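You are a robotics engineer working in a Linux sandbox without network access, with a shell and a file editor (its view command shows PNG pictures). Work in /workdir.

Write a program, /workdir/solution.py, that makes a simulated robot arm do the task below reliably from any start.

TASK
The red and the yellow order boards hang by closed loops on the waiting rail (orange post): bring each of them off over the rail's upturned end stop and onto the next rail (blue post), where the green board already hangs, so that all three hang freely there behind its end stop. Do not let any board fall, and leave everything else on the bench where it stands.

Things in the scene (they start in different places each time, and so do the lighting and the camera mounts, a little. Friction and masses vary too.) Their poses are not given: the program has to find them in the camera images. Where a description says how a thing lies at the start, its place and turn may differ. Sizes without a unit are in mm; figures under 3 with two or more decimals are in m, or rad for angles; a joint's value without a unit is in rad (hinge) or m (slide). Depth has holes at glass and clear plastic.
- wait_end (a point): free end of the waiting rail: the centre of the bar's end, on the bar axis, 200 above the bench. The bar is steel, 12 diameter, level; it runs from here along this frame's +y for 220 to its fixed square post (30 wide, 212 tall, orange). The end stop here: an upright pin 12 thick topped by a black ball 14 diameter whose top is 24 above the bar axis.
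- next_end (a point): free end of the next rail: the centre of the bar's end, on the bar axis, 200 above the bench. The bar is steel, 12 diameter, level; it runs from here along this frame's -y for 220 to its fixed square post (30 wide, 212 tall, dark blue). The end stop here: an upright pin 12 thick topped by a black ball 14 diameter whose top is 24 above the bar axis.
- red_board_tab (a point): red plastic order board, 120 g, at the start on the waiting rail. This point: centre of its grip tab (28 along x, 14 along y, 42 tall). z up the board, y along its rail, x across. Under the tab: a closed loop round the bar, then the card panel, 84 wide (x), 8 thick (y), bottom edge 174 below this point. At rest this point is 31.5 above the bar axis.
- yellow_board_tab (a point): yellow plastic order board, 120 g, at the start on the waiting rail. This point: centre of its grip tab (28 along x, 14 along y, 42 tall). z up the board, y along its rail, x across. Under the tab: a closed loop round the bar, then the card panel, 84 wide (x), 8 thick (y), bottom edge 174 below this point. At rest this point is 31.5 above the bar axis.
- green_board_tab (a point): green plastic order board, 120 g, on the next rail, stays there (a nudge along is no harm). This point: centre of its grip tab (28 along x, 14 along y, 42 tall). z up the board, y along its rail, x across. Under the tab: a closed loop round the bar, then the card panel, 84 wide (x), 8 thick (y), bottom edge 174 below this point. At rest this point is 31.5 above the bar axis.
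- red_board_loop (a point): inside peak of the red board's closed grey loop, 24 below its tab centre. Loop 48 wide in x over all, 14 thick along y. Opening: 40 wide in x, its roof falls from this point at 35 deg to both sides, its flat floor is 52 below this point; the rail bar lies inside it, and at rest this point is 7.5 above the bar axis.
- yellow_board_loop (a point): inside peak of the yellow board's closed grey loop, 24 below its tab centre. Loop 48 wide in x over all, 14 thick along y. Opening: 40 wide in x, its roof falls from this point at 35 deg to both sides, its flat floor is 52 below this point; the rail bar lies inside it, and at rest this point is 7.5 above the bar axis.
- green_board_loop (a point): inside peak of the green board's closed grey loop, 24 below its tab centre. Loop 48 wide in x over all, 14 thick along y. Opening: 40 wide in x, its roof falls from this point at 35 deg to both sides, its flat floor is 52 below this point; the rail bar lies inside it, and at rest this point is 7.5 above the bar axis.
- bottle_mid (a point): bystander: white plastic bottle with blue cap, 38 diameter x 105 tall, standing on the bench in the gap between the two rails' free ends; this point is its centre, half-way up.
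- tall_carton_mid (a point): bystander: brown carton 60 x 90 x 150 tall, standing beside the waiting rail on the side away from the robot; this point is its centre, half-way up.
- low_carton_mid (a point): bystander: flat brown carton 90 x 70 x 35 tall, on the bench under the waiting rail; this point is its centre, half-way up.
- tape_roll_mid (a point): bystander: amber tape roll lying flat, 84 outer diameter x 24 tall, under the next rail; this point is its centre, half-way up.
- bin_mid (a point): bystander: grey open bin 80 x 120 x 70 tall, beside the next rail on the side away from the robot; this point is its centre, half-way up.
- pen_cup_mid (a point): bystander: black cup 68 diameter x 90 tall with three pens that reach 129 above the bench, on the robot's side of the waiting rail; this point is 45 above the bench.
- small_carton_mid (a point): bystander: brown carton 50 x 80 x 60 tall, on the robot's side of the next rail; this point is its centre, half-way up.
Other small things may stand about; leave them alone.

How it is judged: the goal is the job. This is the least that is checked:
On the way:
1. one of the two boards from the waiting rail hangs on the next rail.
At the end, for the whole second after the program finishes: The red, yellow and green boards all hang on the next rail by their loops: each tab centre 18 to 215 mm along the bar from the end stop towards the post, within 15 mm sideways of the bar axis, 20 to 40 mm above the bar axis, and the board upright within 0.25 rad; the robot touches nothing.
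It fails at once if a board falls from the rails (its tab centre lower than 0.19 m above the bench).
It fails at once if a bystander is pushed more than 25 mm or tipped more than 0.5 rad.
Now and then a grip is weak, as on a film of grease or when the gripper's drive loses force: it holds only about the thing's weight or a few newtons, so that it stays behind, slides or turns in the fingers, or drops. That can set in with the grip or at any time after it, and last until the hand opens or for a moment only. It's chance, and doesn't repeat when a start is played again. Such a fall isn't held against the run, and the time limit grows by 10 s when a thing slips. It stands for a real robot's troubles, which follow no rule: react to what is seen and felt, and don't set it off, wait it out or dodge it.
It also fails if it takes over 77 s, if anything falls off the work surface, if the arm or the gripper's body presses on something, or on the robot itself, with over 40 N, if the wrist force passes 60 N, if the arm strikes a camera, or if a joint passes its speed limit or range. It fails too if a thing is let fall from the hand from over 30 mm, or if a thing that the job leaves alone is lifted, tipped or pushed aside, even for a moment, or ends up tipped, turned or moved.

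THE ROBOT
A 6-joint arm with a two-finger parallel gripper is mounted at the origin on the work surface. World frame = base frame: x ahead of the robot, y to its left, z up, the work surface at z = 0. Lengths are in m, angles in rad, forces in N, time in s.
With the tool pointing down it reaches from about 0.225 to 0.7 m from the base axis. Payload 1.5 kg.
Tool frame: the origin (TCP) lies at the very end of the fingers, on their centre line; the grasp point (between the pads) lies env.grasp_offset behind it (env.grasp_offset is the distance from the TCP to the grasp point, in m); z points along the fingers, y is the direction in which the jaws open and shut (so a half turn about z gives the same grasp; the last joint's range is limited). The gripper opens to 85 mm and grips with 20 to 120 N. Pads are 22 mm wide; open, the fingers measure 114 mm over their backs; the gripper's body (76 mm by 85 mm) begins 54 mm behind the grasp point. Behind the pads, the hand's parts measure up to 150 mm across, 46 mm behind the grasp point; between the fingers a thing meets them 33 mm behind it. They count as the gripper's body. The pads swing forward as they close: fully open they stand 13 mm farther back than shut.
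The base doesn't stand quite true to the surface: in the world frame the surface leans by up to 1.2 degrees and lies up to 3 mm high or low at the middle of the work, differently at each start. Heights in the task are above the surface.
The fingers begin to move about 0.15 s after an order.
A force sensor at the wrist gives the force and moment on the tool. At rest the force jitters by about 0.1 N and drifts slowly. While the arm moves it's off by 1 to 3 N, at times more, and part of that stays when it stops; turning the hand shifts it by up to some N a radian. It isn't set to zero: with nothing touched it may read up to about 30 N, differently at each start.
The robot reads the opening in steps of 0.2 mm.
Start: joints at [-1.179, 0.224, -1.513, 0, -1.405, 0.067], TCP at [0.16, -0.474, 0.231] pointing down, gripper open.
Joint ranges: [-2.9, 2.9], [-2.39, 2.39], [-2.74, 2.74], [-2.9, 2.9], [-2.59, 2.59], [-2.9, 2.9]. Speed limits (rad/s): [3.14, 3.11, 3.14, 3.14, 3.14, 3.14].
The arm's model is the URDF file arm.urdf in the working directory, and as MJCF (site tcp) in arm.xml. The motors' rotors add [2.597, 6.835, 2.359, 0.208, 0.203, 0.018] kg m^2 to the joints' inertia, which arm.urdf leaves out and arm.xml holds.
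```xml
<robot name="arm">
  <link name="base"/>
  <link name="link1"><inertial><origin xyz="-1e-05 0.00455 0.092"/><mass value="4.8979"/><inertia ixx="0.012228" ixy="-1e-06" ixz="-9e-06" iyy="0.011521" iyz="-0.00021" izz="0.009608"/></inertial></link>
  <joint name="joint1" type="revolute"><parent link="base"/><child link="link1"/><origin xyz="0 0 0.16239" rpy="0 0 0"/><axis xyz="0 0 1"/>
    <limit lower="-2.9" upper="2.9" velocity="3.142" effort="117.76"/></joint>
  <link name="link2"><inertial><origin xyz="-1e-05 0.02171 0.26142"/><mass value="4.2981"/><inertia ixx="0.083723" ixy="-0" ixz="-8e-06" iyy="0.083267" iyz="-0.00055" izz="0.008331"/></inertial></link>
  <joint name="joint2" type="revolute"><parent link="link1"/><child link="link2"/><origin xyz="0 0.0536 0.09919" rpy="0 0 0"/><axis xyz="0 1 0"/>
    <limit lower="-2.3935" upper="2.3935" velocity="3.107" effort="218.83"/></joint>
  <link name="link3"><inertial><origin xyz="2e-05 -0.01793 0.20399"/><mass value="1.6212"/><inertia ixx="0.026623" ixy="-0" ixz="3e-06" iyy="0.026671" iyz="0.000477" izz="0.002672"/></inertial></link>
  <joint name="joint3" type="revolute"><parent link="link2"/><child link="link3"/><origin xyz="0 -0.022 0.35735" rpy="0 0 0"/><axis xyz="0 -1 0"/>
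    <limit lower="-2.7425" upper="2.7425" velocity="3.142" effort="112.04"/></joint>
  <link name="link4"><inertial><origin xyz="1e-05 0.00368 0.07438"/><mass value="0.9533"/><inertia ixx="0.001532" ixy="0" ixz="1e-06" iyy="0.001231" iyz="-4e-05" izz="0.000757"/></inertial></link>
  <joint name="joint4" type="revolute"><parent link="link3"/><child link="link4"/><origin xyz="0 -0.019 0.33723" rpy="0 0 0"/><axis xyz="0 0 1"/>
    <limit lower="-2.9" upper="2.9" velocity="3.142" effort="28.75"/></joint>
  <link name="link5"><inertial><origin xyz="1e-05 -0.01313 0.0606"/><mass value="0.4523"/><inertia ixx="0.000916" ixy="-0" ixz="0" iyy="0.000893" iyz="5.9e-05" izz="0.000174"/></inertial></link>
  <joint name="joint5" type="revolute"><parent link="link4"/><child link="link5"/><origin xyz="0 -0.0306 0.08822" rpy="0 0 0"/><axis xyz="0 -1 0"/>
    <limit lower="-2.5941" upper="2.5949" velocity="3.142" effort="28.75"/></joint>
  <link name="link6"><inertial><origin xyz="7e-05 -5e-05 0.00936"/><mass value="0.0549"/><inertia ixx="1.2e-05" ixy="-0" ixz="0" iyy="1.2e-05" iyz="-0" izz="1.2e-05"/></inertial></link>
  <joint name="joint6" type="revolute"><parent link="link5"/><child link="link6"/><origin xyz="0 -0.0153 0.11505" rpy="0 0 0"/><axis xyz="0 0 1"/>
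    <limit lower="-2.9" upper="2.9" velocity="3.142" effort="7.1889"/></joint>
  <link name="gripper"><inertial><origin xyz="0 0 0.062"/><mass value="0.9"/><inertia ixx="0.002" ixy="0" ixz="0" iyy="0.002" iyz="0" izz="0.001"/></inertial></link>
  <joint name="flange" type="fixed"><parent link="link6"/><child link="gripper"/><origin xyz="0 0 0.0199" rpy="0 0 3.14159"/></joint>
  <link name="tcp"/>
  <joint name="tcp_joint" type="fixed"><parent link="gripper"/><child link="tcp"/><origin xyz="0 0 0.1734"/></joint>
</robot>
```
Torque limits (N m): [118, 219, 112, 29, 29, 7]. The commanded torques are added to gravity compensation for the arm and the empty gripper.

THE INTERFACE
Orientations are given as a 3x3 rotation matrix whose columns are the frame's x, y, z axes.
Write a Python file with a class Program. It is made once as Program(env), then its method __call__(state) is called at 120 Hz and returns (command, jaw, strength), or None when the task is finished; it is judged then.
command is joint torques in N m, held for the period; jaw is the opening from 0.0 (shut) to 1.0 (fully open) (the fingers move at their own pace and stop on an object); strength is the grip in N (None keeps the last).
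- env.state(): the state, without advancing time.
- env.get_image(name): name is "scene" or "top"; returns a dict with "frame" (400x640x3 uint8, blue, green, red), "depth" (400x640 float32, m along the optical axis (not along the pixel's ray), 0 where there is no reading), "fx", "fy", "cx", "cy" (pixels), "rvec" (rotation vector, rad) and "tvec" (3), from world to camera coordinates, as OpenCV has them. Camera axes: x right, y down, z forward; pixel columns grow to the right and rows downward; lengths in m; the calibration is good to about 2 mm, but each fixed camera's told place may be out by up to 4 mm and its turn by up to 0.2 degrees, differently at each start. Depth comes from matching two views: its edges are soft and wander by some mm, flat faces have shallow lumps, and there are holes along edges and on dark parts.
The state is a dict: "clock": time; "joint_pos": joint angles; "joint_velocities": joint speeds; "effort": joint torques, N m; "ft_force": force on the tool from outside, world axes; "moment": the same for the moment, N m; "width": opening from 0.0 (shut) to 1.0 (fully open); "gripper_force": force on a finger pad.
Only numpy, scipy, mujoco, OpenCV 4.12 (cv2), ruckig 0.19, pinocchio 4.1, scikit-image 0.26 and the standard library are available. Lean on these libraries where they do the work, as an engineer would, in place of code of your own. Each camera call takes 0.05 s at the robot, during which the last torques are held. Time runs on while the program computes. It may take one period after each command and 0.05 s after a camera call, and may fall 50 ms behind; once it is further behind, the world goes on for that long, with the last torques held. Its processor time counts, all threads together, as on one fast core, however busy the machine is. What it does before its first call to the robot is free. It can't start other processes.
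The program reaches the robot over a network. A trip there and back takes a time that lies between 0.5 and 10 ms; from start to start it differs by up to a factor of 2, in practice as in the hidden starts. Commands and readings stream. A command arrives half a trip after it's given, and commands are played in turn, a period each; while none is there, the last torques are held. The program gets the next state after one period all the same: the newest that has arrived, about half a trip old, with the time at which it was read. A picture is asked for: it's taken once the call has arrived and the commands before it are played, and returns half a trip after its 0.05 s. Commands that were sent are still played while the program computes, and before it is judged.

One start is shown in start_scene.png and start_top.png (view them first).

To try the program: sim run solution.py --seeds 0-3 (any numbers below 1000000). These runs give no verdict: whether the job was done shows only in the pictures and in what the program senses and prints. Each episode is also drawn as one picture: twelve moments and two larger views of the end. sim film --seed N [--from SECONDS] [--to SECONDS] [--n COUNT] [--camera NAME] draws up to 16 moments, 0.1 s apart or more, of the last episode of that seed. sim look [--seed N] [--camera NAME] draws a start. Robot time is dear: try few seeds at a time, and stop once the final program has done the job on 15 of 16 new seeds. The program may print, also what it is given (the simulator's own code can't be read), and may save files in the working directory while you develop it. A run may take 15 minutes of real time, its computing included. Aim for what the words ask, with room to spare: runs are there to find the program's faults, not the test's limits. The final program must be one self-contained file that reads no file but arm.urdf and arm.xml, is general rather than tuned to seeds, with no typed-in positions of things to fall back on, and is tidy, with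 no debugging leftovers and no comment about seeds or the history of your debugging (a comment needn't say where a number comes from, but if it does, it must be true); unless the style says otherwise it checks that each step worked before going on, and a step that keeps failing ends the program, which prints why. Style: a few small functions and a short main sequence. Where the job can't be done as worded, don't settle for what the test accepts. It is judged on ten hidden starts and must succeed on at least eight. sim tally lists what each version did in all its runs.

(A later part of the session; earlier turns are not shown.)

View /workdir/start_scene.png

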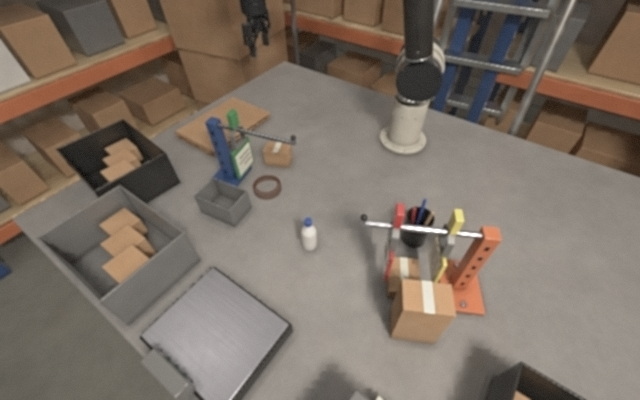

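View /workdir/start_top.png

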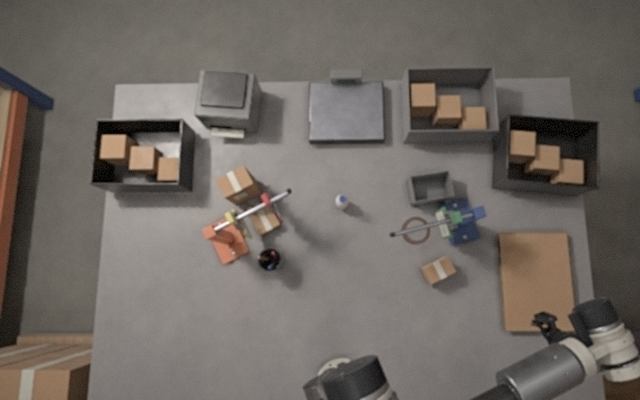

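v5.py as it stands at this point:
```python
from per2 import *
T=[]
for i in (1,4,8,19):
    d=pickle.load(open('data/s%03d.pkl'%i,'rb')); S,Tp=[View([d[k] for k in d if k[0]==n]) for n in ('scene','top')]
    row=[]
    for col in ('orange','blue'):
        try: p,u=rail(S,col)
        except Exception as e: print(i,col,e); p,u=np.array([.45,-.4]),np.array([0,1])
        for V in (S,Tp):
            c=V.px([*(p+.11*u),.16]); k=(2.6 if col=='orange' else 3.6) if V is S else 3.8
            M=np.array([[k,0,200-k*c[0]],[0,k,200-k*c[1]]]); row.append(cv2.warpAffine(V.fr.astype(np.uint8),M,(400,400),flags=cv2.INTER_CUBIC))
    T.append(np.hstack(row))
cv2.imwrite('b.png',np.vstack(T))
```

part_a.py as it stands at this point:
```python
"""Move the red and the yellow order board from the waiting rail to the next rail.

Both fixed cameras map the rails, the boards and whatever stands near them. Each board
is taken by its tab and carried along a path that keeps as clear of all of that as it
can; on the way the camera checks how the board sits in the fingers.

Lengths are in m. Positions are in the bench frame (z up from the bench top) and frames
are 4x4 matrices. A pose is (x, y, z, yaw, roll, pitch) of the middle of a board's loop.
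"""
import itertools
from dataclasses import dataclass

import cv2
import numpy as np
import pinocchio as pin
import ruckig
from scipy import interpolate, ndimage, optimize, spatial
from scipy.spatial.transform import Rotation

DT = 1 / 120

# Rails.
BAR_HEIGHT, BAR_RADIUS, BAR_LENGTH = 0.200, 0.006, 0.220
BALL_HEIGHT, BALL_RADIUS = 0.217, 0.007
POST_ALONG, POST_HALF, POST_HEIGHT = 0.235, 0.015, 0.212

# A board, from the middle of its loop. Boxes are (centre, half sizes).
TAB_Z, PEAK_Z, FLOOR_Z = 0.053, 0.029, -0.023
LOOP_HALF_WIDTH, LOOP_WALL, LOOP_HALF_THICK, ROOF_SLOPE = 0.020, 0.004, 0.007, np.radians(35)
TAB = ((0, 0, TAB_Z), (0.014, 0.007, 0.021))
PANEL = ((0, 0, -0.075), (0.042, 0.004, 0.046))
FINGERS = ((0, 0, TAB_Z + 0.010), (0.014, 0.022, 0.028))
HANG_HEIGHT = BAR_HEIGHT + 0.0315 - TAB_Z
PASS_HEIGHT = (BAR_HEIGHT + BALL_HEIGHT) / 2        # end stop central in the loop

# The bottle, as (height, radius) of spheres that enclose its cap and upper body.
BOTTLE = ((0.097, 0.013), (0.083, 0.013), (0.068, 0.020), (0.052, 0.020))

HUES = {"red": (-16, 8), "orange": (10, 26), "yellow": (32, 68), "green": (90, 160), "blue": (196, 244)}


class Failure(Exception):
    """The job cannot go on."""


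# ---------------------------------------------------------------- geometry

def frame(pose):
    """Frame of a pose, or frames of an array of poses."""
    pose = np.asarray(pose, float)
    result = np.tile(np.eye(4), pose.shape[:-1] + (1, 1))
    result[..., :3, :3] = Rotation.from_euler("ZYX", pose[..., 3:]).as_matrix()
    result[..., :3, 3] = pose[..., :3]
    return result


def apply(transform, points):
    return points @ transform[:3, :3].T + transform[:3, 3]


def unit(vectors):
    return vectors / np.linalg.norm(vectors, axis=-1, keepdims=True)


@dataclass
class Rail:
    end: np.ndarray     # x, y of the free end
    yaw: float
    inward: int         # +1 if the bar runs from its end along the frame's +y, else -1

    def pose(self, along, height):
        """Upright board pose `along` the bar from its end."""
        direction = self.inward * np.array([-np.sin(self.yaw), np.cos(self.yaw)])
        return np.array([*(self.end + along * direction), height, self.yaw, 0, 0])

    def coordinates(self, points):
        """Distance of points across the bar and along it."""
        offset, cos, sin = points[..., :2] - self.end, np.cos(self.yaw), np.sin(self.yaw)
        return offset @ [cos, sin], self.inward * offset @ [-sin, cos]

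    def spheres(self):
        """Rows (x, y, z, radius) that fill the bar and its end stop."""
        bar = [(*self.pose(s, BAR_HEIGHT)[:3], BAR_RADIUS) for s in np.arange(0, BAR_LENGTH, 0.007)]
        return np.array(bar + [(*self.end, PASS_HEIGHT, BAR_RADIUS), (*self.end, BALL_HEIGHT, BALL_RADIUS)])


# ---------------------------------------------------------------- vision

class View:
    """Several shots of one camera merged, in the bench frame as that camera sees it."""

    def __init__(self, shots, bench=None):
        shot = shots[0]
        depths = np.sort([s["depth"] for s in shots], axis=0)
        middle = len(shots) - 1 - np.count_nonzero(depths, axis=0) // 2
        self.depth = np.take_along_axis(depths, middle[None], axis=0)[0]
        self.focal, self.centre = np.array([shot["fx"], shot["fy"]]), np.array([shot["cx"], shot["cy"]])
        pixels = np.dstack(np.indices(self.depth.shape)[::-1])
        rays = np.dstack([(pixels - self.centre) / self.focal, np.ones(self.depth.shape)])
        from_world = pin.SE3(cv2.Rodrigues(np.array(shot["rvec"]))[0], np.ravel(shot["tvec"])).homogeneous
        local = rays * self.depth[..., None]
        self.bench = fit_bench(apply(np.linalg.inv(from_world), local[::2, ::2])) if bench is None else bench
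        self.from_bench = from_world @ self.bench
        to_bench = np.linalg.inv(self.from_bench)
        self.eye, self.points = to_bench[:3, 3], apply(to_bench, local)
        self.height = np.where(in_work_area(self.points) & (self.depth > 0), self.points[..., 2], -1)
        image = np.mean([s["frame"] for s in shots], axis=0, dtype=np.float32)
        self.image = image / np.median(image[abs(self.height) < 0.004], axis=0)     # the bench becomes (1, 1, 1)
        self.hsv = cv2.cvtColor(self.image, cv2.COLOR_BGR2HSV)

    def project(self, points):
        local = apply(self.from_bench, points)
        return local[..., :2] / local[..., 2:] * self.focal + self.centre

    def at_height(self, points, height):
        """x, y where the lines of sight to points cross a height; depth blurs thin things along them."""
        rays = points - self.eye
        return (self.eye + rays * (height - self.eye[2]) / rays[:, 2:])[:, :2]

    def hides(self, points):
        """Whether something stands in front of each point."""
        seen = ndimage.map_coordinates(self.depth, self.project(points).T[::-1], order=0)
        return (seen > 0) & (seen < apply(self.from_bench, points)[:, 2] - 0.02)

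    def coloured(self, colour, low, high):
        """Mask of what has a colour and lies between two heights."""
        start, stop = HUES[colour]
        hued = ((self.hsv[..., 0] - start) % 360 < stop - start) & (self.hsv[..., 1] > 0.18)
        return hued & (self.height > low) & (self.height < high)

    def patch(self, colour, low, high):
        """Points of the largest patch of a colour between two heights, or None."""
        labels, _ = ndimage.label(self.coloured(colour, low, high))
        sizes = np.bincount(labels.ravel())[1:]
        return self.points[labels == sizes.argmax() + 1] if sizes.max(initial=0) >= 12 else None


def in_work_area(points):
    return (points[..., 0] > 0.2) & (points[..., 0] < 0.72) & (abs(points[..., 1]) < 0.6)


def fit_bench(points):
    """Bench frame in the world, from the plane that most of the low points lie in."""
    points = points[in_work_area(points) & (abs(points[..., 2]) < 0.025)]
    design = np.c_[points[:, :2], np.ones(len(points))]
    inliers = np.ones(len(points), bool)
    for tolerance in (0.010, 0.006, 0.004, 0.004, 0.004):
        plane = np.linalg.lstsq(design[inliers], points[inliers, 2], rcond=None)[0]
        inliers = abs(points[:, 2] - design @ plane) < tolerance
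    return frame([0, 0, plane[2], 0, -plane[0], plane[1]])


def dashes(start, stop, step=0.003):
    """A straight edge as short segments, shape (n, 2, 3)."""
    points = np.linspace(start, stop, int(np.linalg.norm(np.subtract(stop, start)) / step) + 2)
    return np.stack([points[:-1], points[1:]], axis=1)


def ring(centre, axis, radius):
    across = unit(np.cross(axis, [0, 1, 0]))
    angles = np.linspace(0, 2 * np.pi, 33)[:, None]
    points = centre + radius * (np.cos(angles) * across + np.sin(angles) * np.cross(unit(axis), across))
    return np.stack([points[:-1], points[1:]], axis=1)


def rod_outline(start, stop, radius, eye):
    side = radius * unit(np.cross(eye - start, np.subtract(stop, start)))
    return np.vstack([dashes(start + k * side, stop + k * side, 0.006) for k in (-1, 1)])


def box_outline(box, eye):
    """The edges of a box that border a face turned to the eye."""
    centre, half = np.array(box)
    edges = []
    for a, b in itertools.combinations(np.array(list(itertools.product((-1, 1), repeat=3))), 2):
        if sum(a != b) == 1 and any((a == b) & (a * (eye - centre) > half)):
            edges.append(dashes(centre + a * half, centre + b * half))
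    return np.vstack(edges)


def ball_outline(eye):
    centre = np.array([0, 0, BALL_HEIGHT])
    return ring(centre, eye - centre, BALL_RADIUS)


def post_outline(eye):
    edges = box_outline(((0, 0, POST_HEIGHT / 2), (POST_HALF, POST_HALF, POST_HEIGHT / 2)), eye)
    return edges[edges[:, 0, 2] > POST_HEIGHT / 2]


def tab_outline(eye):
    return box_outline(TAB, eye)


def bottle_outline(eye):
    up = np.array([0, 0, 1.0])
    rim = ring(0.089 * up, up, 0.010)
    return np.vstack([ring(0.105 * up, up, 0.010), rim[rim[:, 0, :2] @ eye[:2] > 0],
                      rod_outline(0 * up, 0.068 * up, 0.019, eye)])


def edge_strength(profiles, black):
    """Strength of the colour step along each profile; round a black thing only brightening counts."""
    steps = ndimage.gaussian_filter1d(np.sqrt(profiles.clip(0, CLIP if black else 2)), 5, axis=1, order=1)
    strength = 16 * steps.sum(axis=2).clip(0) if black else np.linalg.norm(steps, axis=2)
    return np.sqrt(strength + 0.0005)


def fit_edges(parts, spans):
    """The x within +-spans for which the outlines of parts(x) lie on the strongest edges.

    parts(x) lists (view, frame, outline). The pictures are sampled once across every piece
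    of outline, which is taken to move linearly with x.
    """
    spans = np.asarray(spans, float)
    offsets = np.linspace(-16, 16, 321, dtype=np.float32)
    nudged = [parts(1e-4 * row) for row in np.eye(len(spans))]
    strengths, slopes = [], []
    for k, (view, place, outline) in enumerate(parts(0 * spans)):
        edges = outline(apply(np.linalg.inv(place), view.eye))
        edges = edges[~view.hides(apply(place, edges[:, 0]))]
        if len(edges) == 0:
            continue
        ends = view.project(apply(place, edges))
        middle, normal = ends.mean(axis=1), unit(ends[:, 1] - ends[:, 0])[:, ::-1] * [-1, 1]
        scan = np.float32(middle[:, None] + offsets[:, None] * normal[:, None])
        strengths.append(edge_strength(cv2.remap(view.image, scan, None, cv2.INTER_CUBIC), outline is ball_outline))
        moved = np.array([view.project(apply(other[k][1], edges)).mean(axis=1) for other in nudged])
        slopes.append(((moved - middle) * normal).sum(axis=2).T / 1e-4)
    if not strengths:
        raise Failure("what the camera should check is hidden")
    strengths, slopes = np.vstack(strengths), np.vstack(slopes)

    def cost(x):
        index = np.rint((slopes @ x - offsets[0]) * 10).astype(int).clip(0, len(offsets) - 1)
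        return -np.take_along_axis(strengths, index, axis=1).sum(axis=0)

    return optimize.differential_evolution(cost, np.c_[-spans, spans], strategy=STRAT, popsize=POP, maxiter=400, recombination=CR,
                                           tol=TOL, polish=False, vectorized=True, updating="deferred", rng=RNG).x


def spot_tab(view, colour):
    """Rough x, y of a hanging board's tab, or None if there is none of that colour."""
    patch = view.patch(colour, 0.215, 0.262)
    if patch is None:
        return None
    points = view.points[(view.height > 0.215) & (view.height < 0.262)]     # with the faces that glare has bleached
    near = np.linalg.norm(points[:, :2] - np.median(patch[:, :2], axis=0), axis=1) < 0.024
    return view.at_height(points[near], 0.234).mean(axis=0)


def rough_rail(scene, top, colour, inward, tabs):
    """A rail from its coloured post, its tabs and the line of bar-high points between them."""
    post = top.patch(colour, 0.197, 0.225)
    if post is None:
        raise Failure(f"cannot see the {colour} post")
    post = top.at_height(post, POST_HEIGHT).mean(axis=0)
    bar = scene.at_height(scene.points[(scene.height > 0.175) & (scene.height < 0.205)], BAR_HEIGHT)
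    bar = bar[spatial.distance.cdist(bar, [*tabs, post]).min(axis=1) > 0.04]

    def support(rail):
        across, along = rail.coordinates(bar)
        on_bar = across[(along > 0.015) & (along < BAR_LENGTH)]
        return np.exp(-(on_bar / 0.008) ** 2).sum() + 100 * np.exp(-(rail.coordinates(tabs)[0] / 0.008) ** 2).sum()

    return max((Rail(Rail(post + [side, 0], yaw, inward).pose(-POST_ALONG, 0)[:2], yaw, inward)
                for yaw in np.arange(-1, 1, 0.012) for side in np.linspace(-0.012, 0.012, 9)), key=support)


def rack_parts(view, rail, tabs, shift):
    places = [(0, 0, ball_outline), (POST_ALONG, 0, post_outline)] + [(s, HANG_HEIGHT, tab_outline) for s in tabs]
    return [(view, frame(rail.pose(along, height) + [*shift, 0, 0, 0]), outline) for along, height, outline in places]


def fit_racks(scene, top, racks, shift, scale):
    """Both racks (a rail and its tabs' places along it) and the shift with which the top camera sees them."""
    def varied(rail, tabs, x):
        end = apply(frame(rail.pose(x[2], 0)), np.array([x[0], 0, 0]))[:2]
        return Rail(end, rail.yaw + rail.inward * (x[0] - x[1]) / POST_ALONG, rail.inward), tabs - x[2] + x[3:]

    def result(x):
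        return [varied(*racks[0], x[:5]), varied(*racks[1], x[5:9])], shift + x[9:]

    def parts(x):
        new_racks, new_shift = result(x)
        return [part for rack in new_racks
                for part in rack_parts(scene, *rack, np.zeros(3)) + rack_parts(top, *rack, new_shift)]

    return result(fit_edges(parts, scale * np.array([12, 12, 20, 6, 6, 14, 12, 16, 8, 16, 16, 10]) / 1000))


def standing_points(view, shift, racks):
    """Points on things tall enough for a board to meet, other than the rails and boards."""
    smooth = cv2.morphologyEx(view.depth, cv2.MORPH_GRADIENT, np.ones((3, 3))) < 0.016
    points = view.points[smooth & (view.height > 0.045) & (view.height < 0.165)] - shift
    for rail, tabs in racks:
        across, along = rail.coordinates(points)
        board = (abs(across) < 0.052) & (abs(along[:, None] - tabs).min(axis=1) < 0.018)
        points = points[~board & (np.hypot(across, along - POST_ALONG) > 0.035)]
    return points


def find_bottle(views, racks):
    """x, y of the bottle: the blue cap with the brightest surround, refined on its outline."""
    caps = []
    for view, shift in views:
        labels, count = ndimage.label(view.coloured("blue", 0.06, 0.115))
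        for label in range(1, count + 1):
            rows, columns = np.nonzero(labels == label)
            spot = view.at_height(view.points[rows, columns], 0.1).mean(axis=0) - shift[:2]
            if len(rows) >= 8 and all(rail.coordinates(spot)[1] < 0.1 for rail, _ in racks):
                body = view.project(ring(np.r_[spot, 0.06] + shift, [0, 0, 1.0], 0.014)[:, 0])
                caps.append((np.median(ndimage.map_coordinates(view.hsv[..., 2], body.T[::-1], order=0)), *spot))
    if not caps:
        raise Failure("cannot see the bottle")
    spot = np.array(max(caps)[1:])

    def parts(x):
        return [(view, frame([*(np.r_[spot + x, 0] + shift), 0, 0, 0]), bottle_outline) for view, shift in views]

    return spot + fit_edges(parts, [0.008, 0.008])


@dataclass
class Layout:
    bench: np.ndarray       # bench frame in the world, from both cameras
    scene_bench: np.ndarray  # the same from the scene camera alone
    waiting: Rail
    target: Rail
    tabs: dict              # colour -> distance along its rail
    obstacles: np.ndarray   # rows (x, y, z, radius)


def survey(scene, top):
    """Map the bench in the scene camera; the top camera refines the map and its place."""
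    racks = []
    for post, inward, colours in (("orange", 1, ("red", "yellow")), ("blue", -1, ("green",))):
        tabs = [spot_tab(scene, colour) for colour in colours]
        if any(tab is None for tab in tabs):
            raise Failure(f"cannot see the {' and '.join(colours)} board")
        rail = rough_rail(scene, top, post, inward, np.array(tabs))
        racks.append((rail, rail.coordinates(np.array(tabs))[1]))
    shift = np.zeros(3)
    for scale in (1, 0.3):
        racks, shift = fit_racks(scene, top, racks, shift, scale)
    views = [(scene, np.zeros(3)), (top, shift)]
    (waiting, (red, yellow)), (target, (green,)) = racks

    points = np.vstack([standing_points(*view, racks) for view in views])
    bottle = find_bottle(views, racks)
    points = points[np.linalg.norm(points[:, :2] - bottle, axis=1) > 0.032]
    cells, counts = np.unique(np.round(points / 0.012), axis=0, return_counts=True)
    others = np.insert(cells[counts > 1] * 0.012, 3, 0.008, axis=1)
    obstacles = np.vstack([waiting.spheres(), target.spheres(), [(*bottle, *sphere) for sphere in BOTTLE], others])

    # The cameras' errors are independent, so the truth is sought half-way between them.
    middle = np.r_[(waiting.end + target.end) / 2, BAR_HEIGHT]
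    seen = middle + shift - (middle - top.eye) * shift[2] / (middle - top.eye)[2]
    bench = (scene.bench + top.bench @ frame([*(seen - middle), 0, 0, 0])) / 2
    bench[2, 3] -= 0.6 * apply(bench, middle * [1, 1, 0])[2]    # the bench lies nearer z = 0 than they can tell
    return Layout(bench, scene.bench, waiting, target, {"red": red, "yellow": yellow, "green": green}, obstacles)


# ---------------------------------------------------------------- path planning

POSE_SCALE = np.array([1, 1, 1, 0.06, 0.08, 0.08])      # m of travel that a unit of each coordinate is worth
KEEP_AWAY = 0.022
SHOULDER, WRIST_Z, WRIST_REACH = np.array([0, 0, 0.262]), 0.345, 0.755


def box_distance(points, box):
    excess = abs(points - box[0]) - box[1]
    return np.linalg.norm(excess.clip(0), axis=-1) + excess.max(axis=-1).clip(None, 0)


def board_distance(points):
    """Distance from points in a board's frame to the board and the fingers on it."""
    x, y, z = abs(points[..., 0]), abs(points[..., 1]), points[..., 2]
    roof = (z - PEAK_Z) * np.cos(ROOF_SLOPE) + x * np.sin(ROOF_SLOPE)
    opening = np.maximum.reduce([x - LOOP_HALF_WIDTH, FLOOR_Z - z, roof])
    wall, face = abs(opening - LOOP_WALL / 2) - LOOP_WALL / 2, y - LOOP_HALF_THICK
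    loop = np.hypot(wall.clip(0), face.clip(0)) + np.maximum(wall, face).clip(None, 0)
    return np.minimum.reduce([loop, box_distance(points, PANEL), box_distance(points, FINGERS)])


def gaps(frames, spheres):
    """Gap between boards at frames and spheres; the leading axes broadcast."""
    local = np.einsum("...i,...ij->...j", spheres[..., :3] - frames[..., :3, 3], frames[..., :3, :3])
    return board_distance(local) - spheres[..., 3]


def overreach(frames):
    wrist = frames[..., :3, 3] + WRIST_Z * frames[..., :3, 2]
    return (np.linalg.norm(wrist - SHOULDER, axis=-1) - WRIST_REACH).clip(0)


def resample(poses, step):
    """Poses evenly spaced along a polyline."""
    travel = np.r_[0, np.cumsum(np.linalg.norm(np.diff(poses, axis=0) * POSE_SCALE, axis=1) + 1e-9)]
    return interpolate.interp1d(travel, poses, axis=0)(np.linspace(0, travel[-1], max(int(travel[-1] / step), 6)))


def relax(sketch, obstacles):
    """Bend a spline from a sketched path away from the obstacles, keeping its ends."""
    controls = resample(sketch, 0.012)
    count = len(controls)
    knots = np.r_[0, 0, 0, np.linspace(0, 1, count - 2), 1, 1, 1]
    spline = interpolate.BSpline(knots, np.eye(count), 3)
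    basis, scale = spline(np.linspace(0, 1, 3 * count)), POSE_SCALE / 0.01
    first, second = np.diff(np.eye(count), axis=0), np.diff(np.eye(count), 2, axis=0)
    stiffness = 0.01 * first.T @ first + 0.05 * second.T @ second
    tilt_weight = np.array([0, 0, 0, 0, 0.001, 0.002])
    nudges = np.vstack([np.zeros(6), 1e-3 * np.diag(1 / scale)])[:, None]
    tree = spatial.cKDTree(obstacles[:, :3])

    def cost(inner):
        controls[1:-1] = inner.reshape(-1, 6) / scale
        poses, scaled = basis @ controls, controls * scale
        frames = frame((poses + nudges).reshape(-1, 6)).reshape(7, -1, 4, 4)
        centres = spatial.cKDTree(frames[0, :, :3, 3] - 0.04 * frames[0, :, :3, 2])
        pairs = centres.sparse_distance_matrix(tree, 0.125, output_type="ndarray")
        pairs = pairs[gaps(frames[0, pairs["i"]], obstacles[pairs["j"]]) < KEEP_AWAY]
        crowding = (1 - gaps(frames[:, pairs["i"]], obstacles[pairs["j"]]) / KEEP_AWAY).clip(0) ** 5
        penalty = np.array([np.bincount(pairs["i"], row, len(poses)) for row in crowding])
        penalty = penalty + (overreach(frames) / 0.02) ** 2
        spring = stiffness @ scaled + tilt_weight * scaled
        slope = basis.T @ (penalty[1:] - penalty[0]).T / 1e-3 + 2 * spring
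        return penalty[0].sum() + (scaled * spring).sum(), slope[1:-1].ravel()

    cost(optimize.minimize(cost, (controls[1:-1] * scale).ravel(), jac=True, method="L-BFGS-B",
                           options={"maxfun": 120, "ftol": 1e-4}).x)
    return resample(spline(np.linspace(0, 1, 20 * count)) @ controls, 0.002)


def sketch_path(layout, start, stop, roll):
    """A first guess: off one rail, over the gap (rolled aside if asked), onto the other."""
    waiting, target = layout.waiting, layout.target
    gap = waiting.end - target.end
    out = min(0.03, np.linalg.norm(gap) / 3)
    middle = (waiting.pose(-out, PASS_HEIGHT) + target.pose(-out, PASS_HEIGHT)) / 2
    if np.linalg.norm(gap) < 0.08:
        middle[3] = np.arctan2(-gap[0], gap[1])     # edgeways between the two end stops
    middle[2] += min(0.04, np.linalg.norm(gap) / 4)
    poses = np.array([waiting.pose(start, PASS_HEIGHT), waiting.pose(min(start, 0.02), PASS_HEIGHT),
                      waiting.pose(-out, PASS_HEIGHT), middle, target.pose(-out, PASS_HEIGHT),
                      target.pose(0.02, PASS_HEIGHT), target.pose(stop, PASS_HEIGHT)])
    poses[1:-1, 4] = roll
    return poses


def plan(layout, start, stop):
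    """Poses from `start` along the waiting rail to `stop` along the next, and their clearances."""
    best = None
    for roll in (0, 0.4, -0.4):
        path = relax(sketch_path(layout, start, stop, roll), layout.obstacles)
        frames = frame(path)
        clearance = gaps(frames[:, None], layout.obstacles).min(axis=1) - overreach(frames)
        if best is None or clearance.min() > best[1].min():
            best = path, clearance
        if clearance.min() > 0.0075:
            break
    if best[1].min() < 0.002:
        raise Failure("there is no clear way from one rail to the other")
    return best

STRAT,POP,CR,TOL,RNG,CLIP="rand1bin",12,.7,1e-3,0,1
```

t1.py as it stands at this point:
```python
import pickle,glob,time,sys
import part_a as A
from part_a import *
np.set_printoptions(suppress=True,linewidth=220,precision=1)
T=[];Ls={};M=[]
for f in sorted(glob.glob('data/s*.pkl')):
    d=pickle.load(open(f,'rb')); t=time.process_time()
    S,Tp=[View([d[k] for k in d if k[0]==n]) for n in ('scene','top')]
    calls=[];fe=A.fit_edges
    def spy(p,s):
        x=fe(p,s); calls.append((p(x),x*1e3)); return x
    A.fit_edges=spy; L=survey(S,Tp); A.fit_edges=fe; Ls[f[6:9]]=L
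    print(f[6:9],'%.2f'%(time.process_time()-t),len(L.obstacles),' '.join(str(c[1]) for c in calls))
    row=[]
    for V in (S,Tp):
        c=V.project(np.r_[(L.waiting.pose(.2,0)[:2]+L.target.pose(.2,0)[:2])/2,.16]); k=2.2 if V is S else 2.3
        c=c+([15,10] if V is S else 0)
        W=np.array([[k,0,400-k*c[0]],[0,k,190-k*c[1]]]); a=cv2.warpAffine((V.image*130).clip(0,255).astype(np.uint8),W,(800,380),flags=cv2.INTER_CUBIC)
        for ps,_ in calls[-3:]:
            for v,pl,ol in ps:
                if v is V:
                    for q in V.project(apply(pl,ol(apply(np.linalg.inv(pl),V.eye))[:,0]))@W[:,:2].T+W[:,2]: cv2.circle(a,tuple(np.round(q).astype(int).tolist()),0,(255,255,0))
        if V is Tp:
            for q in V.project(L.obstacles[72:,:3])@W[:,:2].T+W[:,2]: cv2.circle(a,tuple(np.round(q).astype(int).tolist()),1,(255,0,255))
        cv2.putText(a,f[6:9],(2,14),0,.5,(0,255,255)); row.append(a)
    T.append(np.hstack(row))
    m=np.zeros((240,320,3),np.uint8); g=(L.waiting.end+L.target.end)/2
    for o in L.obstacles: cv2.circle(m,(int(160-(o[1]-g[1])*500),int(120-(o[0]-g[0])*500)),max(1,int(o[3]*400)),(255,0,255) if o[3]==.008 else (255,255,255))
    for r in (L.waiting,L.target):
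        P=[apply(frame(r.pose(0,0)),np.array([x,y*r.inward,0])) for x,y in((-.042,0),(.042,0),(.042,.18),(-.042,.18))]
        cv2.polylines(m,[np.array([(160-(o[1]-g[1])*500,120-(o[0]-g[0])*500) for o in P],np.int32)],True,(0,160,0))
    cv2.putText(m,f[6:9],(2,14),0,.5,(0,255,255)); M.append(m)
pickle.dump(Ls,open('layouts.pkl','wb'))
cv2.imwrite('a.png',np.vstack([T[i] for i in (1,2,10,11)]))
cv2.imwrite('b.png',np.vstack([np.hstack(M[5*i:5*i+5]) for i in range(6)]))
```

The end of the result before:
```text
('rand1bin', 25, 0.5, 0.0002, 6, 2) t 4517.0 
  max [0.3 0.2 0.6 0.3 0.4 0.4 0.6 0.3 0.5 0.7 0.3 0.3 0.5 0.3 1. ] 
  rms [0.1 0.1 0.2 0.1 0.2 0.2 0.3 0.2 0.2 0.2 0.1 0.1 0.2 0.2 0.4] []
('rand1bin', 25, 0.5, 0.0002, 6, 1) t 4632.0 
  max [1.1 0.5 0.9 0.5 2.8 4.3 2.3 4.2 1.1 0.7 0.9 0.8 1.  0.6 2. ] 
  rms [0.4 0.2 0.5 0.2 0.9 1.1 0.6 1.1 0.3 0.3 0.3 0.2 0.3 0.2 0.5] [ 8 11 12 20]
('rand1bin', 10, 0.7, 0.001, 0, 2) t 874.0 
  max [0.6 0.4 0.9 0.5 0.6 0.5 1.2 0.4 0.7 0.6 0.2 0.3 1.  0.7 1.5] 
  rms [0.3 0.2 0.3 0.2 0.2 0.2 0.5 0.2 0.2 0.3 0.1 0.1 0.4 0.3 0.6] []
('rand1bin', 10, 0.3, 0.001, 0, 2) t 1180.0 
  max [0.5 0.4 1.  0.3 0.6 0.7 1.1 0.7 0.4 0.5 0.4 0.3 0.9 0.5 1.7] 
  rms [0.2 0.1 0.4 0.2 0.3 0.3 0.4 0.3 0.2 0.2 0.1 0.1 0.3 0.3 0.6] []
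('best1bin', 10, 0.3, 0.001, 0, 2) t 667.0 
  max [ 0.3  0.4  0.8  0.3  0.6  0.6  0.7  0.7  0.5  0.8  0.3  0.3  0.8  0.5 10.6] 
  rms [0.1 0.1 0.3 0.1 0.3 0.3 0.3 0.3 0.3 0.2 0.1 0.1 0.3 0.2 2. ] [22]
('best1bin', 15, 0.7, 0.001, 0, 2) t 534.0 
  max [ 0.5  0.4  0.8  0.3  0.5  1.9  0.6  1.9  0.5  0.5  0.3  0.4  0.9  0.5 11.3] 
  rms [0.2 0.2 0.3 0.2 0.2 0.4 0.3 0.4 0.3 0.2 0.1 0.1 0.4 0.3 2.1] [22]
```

```bash
cd /workdir; export OMP_NUM_THREADS=1 OPENBLAS_NUM_THREADS=1; sed -i 's/^STRAT.*/STRAT,POP,CR,TOL,RNG,CLIP="rand1bin",15,.7,5e-4,0,2/' part_a.py; cat > t5.py <<'E'
import pickle,glob,time,sys
import part_a as A
from part_a import *
T=[]
for i in map(int,sys.argv[1:]):
    d=pickle.load(open('data/s%03d.pkl'%i,'rb'))
    S,Tp=[View([d[k] for k in d if k[0]==n]) for n in ('scene','top')]
    C=[];fe=A.fit_edges
    for clip in (2,1):
        calls=[];A.CLIP=clip
        def spy(p,s):
            x=fe(p,s); calls.append(p(x)); return x
        A.fit_edges=spy; L=survey(S,Tp); A.fit_edges=fe; C.append(calls[-2])
    row=[]
    for s,h in ((0,.215),(.21,.21)):
      for V in (S,Tp):
        c=V.project(L.target.pose(s,h)[:3]); k=12 if s==0 else 7
        W=np.array([[k,0,200-k*c[0]],[0,k,160-k*c[1]]]); a=cv2.warpAffine((V.image*130).clip(0,255).astype(np.uint8),W,(400,320),flags=cv2.INTER_CUBIC)
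        for ps,col in zip(C,((255,255,0),(0,0,255))):
          for v,pl,ol in ps:
            if v is V:
                for q in V.project(apply(pl,ol(apply(np.linalg.inv(pl),V.eye))[:,0]))@W[:,:2].T+W[:,2]: cv2.circle(a,tuple(np.round(q).astype(int).tolist()),1,col)
        cv2.putText(a,str(i),(2,14),0,.5,(0,255,255)); row.append(a)
    T.append(np.hstack(row))
cv2.imwrite('a.png',np.vstack(T))
E
python t5.py 8 11 12 20 21
```

View /workdir/a.png

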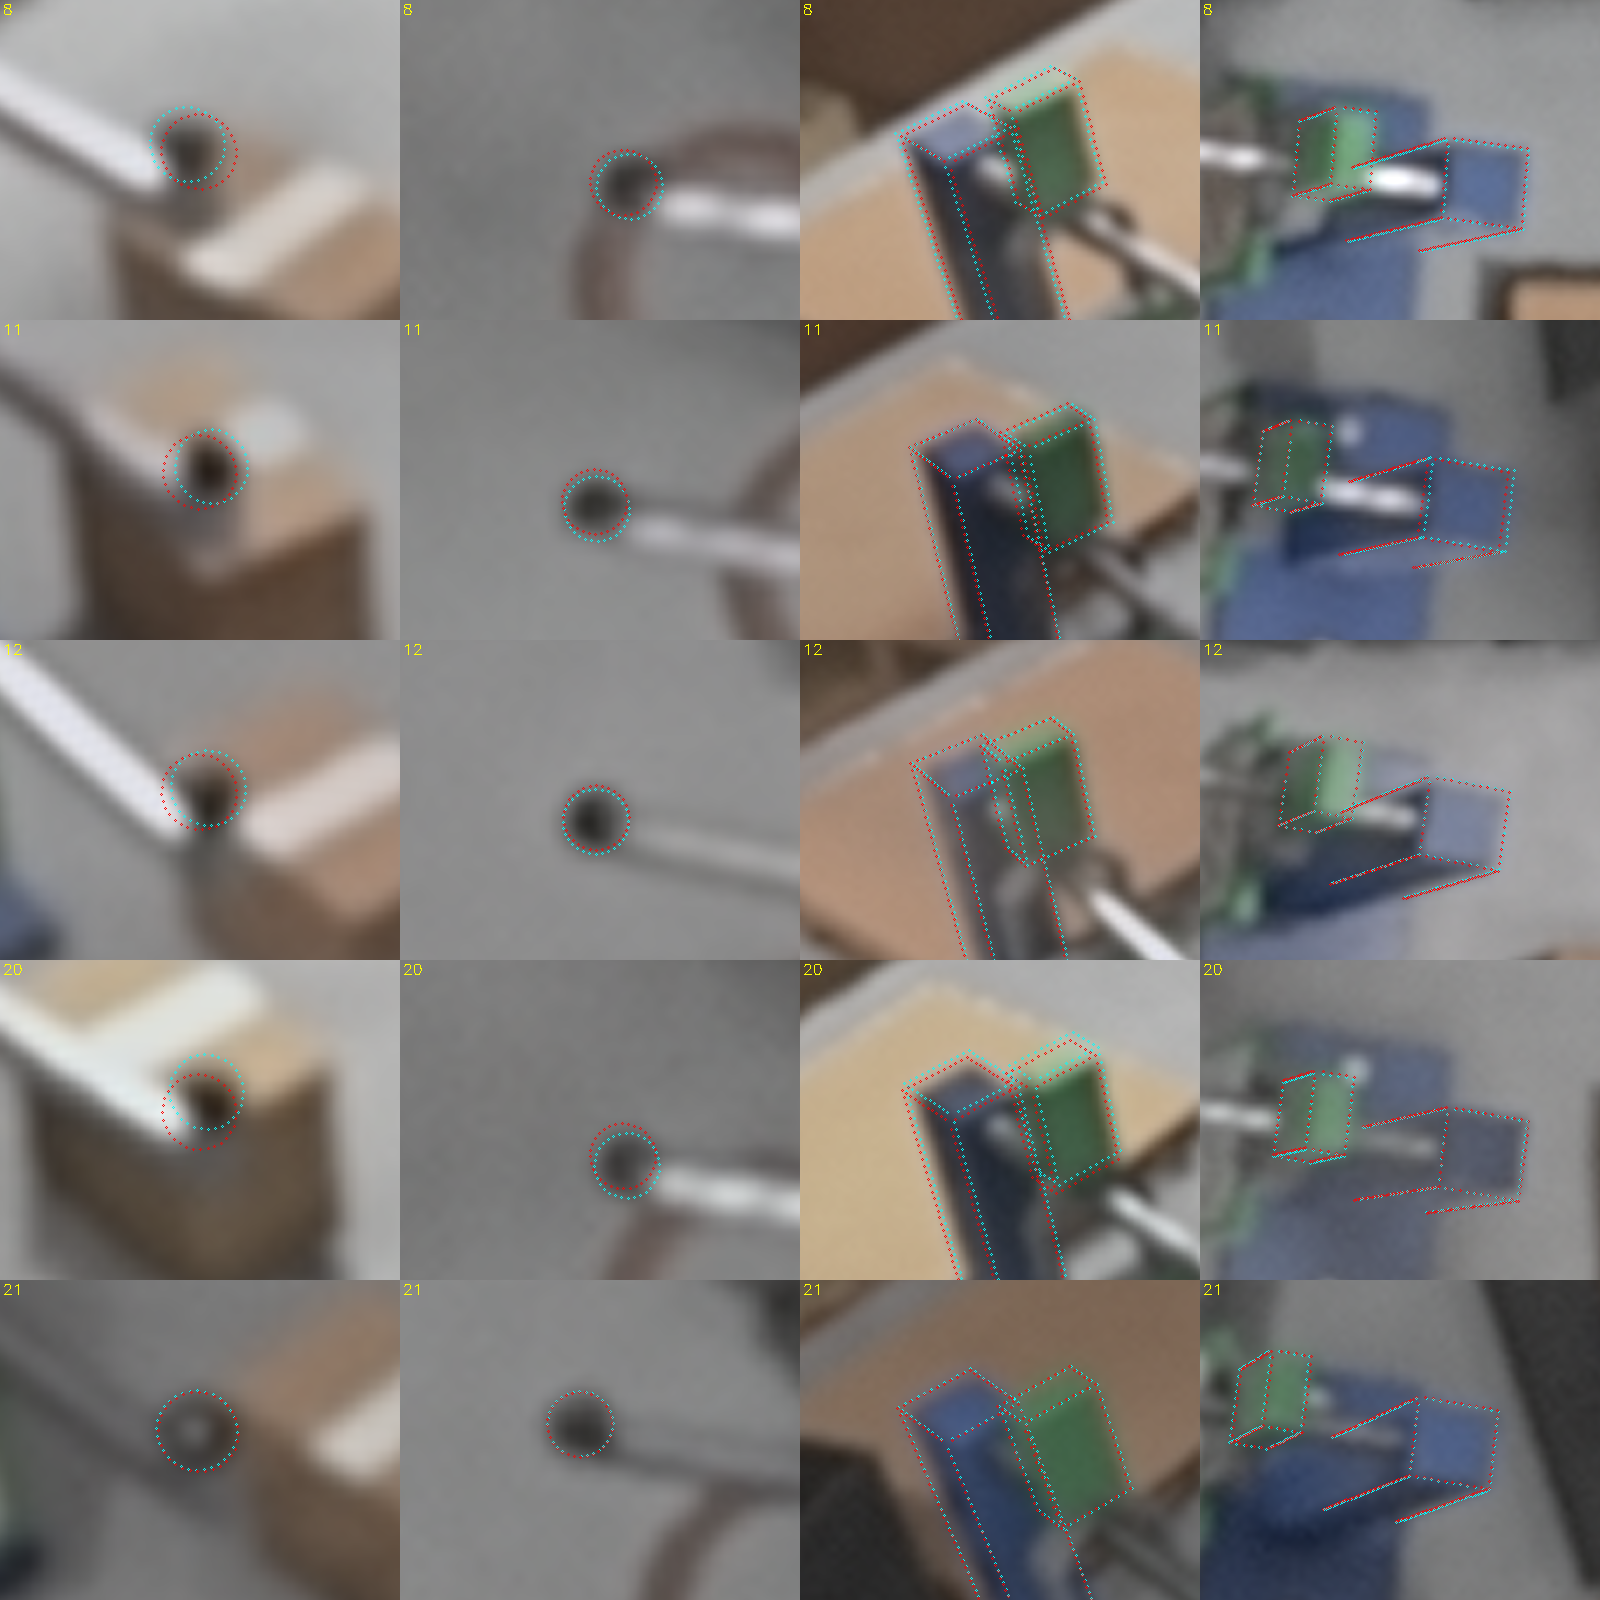

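```bash
cd /workdir; python - <<'E'
t=open('part_a.py').read()
t=t[:t.index('\nSTRAT,')]
t=t.replace('''strategy=STRAT, popsize=POP, maxiter=400, recombination=CR,
                                           tol=TOL, polish=False, vectorized=True, updating="deferred", rng=RNG).x''','''strategy="rand1bin", maxiter=300, tol=5e-4,
                                           polish=False, vectorized=True, updating="deferred", rng=0).x''').replace("profiles.clip(0, CLIP if black else 2)","profiles.clip(0, 2)")
t=t.replace("return ring(centre, eye - centre, BALL_RADIUS)","return ring(centre, eye - centre, 0.85 * BALL_RADIUS)     # blur eats into dark things")
t=t.replace("clearance.min() > best[1].min():","clearance.min() > best[1].min() + 0.001:").replace("if clearance.min() > 0.0075:","if clearance.min() > 0.0065:")
open('part_a.py','w').write(t)
E
cat > part_b.py <<'E'


# ---------------------------------------------------------------- the arm

ROTOR_INERTIA = np.array([2.597, 6.835, 2.359, 0.208, 0.203, 0.018])
DRY_FRICTION = np.array([5.8, 12.5, 7.0, 1.35, 1.65, 0.41])         # measured on the arm
VISCOUS_FRICTION = np.array([4.7, 14.0, 3.8, 0.72, 0.95, 0.35])
BANDWIDTH = np.array([16, 16, 16, 19, 19, 24])
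FULL_OPENING, GRIP_FORCE, BUMP_FORCE = 0.085, 80, 8


class Arm:
    """Torque control. Its motions are generators that yield one command a period."""

    def __init__(self, env):
        self.model = pin.buildModelFromUrdf("arm.urdf")
        self.model.armature[:] = ROTOR_INERTIA
        self.data, self.tcp_id = self.model.createData(), self.model.getFrameId("tcp")
        self.state, self.opening = env.state(), FULL_OPENING

    @property
    def width(self):
        return self.state["width"] * FULL_OPENING

    def tcp(self, q=None):
        pin.framesForwardKinematics(self.model, self.data, self.state["joint_pos"] if q is None else q)
        return self.data.oMf[self.tcp_id].homogeneous

    def solve(self, goal, q):
        """Joint angles near q that bring the TCP to a frame."""
        for _ in range(20):
            error = pin.log6(pin.SE3(np.linalg.inv(self.tcp(q)) @ goal)).vector
            if np.linalg.norm(error) < 1e-6 and np.all(abs(q) < self.model.upperPositionLimit - 0.05):
                return q
            q = q + np.linalg.solve(pin.computeFrameJacobian(self.model, self.data, q, self.tcp_id), error)
        raise Failure("the path leaves the arm's reach")

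    def command(self, torque):
        return torque, self.opening / FULL_OPENING, GRIP_FORCE

    def rest(self, seconds):
        """Stand still; the joints' friction holds the arm."""
        for _ in range(round(seconds / DT)):
            yield self.command(-DRY_FRICTION * np.clip(self.state["joint_velocities"] / 0.3, -1, 1))

    def follow(self, frames, alarm):
        """Track TCP frames, one a period. Stops early on a bump or an alarm; returns the share done."""
        angles = [self.state["joint_pos"]]
        for k, goal in enumerate(frames):
            angles.append(self.solve(goal, angles[-1]))
            if k % 40 == 39:
                yield from self.rest(DT)
        angles = np.array(angles[1:])
        speeds = np.gradient(angles, DT, axis=0)
        accelerations = np.gradient(speeds, DT, axis=0)
        calm, integral = self.state["ft_force"].copy(), np.zeros(6)
        for k, (q, v, a) in enumerate(zip(angles, speeds, accelerations)):
            calm += (self.state["ft_force"] - calm) * DT / 1.5
            if np.linalg.norm(self.state["ft_force"] - calm) > BUMP_FORCE or alarm():
                yield from self.rest(0.2)
                return k / len(angles)
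            error = angles[max(k - 1, 0)] - self.state["joint_pos"]       # the readings are about a period old
            lag = speeds[max(k - 1, 0)] - self.state["joint_velocities"]
            integral += error * DT
            a = a + BANDWIDTH ** 2 * (error + BANDWIDTH / 6 * integral) + 1.7 * BANDWIDTH * lag
            torque = pin.rnea(self.model, self.data, q, v, a) - pin.computeGeneralizedGravity(self.model, self.data, q)
            yield self.command(torque + DRY_FRICTION * np.tanh((v + 6 * error) / 0.004) + VISCOUS_FRICTION * v)
        return 1

    def set_jaws(self, opening):
        """Move the fingers and wait until they stand."""
        self.opening = opening
        yield from self.rest(0.25)
        for _ in range(20):
            before = self.width
            yield from self.rest(0.1)
            if abs(self.width - before) < 0.0003:
                break


def timed(poses, speed, blend):
    """Poses along a polyline, one a period, at given speeds and blended over some seconds."""
    lengths = np.linalg.norm(np.diff(poses, axis=0) * POSE_SCALE * [1, 1, 1, 2, 4, 4], axis=1)
    times = np.r_[0, np.cumsum(lengths / speed + 1e-6)]
    ticks = np.arange(-3 * blend, times[-1] + 3 * blend + 0.1, DT).clip(0, times[-1])
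    samples = interpolate.interp1d(times, poses, axis=0)(ticks)
    return ndimage.gaussian_filter1d(samples, blend / DT, axis=0, mode="nearest", truncate=3)


# ---------------------------------------------------------------- the job

HOVER_HEIGHT = HANG_HEIGHT + 0.085
JAW_GAP = 0.036
BOARD_SPACING = 0.055


class Program:
    def __init__(self, env):
        self.env, self.arm = env, Arm(env)
        self.layout = None
        # The TCP on a board: pointing down, jaws along the rail, pads just above the tab's middle.
        self.grasp = frame([0, 0, TAB_Z + 0.002 - env.grasp_offset, 0, np.pi, 0])
        self.grip = self.grasp
        self.steps = self.job()

    def __call__(self, state):
        self.arm.state = state
        try:
            return next(self.steps, None)
        except Failure as reason:
            print(f"Stopped: {reason}.")
            return None

    def look(self, camera, count):
        shots = []
        for _ in range(count):
            yield from self.arm.rest(DT)
            shots.append(self.env.get_image(camera))
        return View(shots, self.layout and self.layout.scene_bench)

    def pose(self):
        """Pose of the board that is, or would be, in the hand."""
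        place = np.linalg.inv(self.layout.bench) @ self.arm.tcp() @ np.linalg.inv(self.grip)
        return np.r_[place[:3, 3], Rotation.from_matrix(place[:3, :3]).as_euler("ZYX")]

    def move(self, poses, speed, blend=0.06):
        samples = timed(np.array([self.pose(), *poses]), speed, blend)
        share = yield from self.arm.follow(self.layout.bench @ frame(samples) @ self.grip, lambda: False)
        print('move',round(self.arm.state['clock'],2),share,((self.pose()-poses[-1])*1e3).round(1),self.arm.width)
        if share<1: raise Failure('bump')

    def snap(self):
        yield from self.look('scene',3)

    def job(self):
        scene = yield from self.look("scene", 7)
        top = yield from self.look("top", 7)
        self.layout = L = survey(scene, top)
        self.arm.opening = JAW_GAP
        for k, colour in enumerate(sorted(("red", "yellow"), key=L.tabs.get)):
            slot = L.tabs["green"] - (k + 1) * BOARD_SPACING
            path, clearance = plan(L, L.tabs[colour], slot)
            up = self.pose(); up[2] = HOVER_HEIGHT + 0.02
            yield from self.move([up, L.waiting.pose(L.tabs[colour], HOVER_HEIGHT)], 0.4, 0.1)
            yield from self.move([L.waiting.pose(L.tabs[colour], HANG_HEIGHT)], 0.1)
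            yield from self.arm.set_jaws(0)
            yield from self.move([path[0]], 0.06)
            yield from self.snap()
            a = np.argmax(L.waiting.coordinates(path)[1] < 0.03)
            b = max(a + 1, np.argmax(np.linalg.norm(path[:, :2] - L.target.end, axis=1) < 0.03))
            for part in (path[:a], path[a:b], path[b:]):
                yield from self.move(part, 0.08)
                yield from self.snap()
            yield from self.move([L.target.pose(slot, HANG_HEIGHT + 0.001)], 0.05)
            yield from self.arm.set_jaws(JAW_GAP)
            yield from self.move([L.target.pose(slot, HOVER_HEIGHT)], 0.15)
            yield from self.snap()
E
cat > dev_tail.py <<'E'


import pickle as _pk, time as _tm
_P=Program
class _Env:
    def __init__(s,env,prog): s.e=env; s.p=prog; s.grasp_offset=env.grasp_offset; s.state=env.state
    def get_image(s,n):
        im=s.e.get_image(n); p=s.p
        p.shots.append((n,im,p.arm.state['clock'],p.pose() if p.layout else None,p.grip.copy())); return im
class Program(_P):
    def __init__(s,env):
        s.shots=[]; s.log=[]; s.ref=np.zeros(6); super().__init__(_Env(env,s))
    def __call__(s,st):
        try: r=super().__call__(st)
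        except Exception:
            import traceback; traceback.print_exc(file=__import__('sys').stdout); r=None
        if r is not None:
            s.log.append(np.r_[st['clock'],st['joint_pos'],st['ft_force'],st['moment'],st['width']*85,st['gripper_force'],r[1]*85,r[0],s.pose() if s.layout else np.zeros(6)])
        else:
            tag='%d'%(abs(s.shots[0][1]['tvec'][0])*1e7); print('tag',tag)
            L=s.layout and {k:(vars(v) if isinstance(v,Rail) else v) for k,v in vars(s.layout).items()}
            _pk.dump(dict(shots=s.shots,log=np.array(s.log),layout=L),open('/workdir/data/t%s.pkl'%tag,'wb'))
        return r
E
cat > go.sh <<'E'
#!/bin/bash
# usage: go.sh seeds [extra file]
cd /workdir; cat part_a.py part_b.py > solution.py; cat solution.py dev_tail.py $2 > dev.py
sim run dev.py --seeds $1 | tee run.log
python - <<'F'
import re,os
for blk in re.split(r'(?m)^(?=seed \d+:)',open('run.log').read()):
    m=re.search(r'seed (\d+):.*?tag (\d+)',blk,re.S)
    if m: os.rename(f'data/t{m[2]}.pkl',f'data/r{int(m[1]):03d}.pkl')
F
E
chmod +x go.sh
cat > simloc.py <<'E'
# local arm-only check of the tracking law (friction and delay as measured)
import mujoco, numpy as np, collections, pickle
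exec(open('part_a.py').read()+open('part_b.py').read())
np.set_printoptions(suppress=True,linewidth=220,precision=1)
import part_a
Ls=pickle.load(open('layouts.pkl','rb'))
for seed,delay,fs in (('000',2,1),('029',11,1),('001',11,.85),('002',6,1.15)):
    m=mujoco.MjModel.from_xml_path('arm.xml'); m.opt.gravity[:]=0; m.opt.timestep=DT/8; m.dof_frictionloss[:]=DRY_FRICTION*fs; m.dof_damping[:]=VISCOUS_FRICTION; m.dof_solimp[:,:2]=.999; m.dof_solref[:,0]=.004; m.opt.noslip_iterations=5
    d=mujoco.MjData(m); d.qpos[:]=[-1.179,.224,-1.513,0,-1.405,.067]; H=collections.deque([(d.qpos.copy(),d.qvel.copy())]*delay,delay)
    class E:
        grasp_offset=.0187
        def state(s): return dict(clock=d.time,joint_pos=H[0][0],joint_velocities=H[0][1]+np.random.randn(6)*5e-4,ft_force=np.zeros(3),width=.2)
    P=Program(E()); L=P.layout=Ls[seed]; path,cl=plan(L,.06,.12); print(seed,P.pose())
    def run(g):
        o=[];u=[]
        for c in g:
            for k in range(8): d.qfrc_applied[:]=c[0]; mujoco.mj_step(m,d); H.append((d.qpos.copy(),d.qvel.copy()))
            P.arm.state=E().state(); o.append(np.r_[P.pose(),d.qpos,d.qvel]);u.append(c[0])
        return np.array(o),np.array(u)
    o,u=run(P.move([path[0]+[0,0,.08,0,0,0]],.4,.1)); print(' vmax',abs(o[:,12:]).max(0)); run(P.move([path[0]],.1)); o,u=run(P.move(path,.08))
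    D=spatial.distance.cdist(o[:,:6]*POSE_SCALE,resample(path,.0002)*POSE_SCALE).min(1)
    print(' dev mm',D.max()*1e3,'clear',cl.min()*1e3,gaps(frame(o[:,:6])[:,None],L.obstacles).min()*1e3,'T',len(o)*DT,'q',o[:,6:12].min(0),o[:,6:12].max(0),'vmax',abs(o[:,12:]).max(0),'chatter',np.diff(u,2,axis=0).std(0))
E
export OMP_NUM_THREADS=1 OPENBLAS_NUM_THREADS=1; python t1.py > /dev/null; python simloc.py
```

```text
000 [ 0.2 -0.5  0.2  1.9  0.   0. ]
Traceback (most recent call last):
  File "/workdir/simloc.py", line 20, in <module>
    o,u=run(P.move([path[0]+[0,0,.08,0,0,0]],.4,.1)); print(' vmax',abs(o[:,12:]).max(0)); run(P.move([path[0]],.1)); o,u=run(P.move(path,.08))
        ~~~^^^^^^^^^^^^^^^^^^^^^^^^^^^^^^^^^^^^^^^^^
  File "/workdir/simloc.py", line 16, in run
    for c in g:
             ^
  File "<string>", line 592, in move
  File "<string>", line 514, in follow
  File "<string>", line 500, in solve
Failure: the path leaves the arm's reach
```

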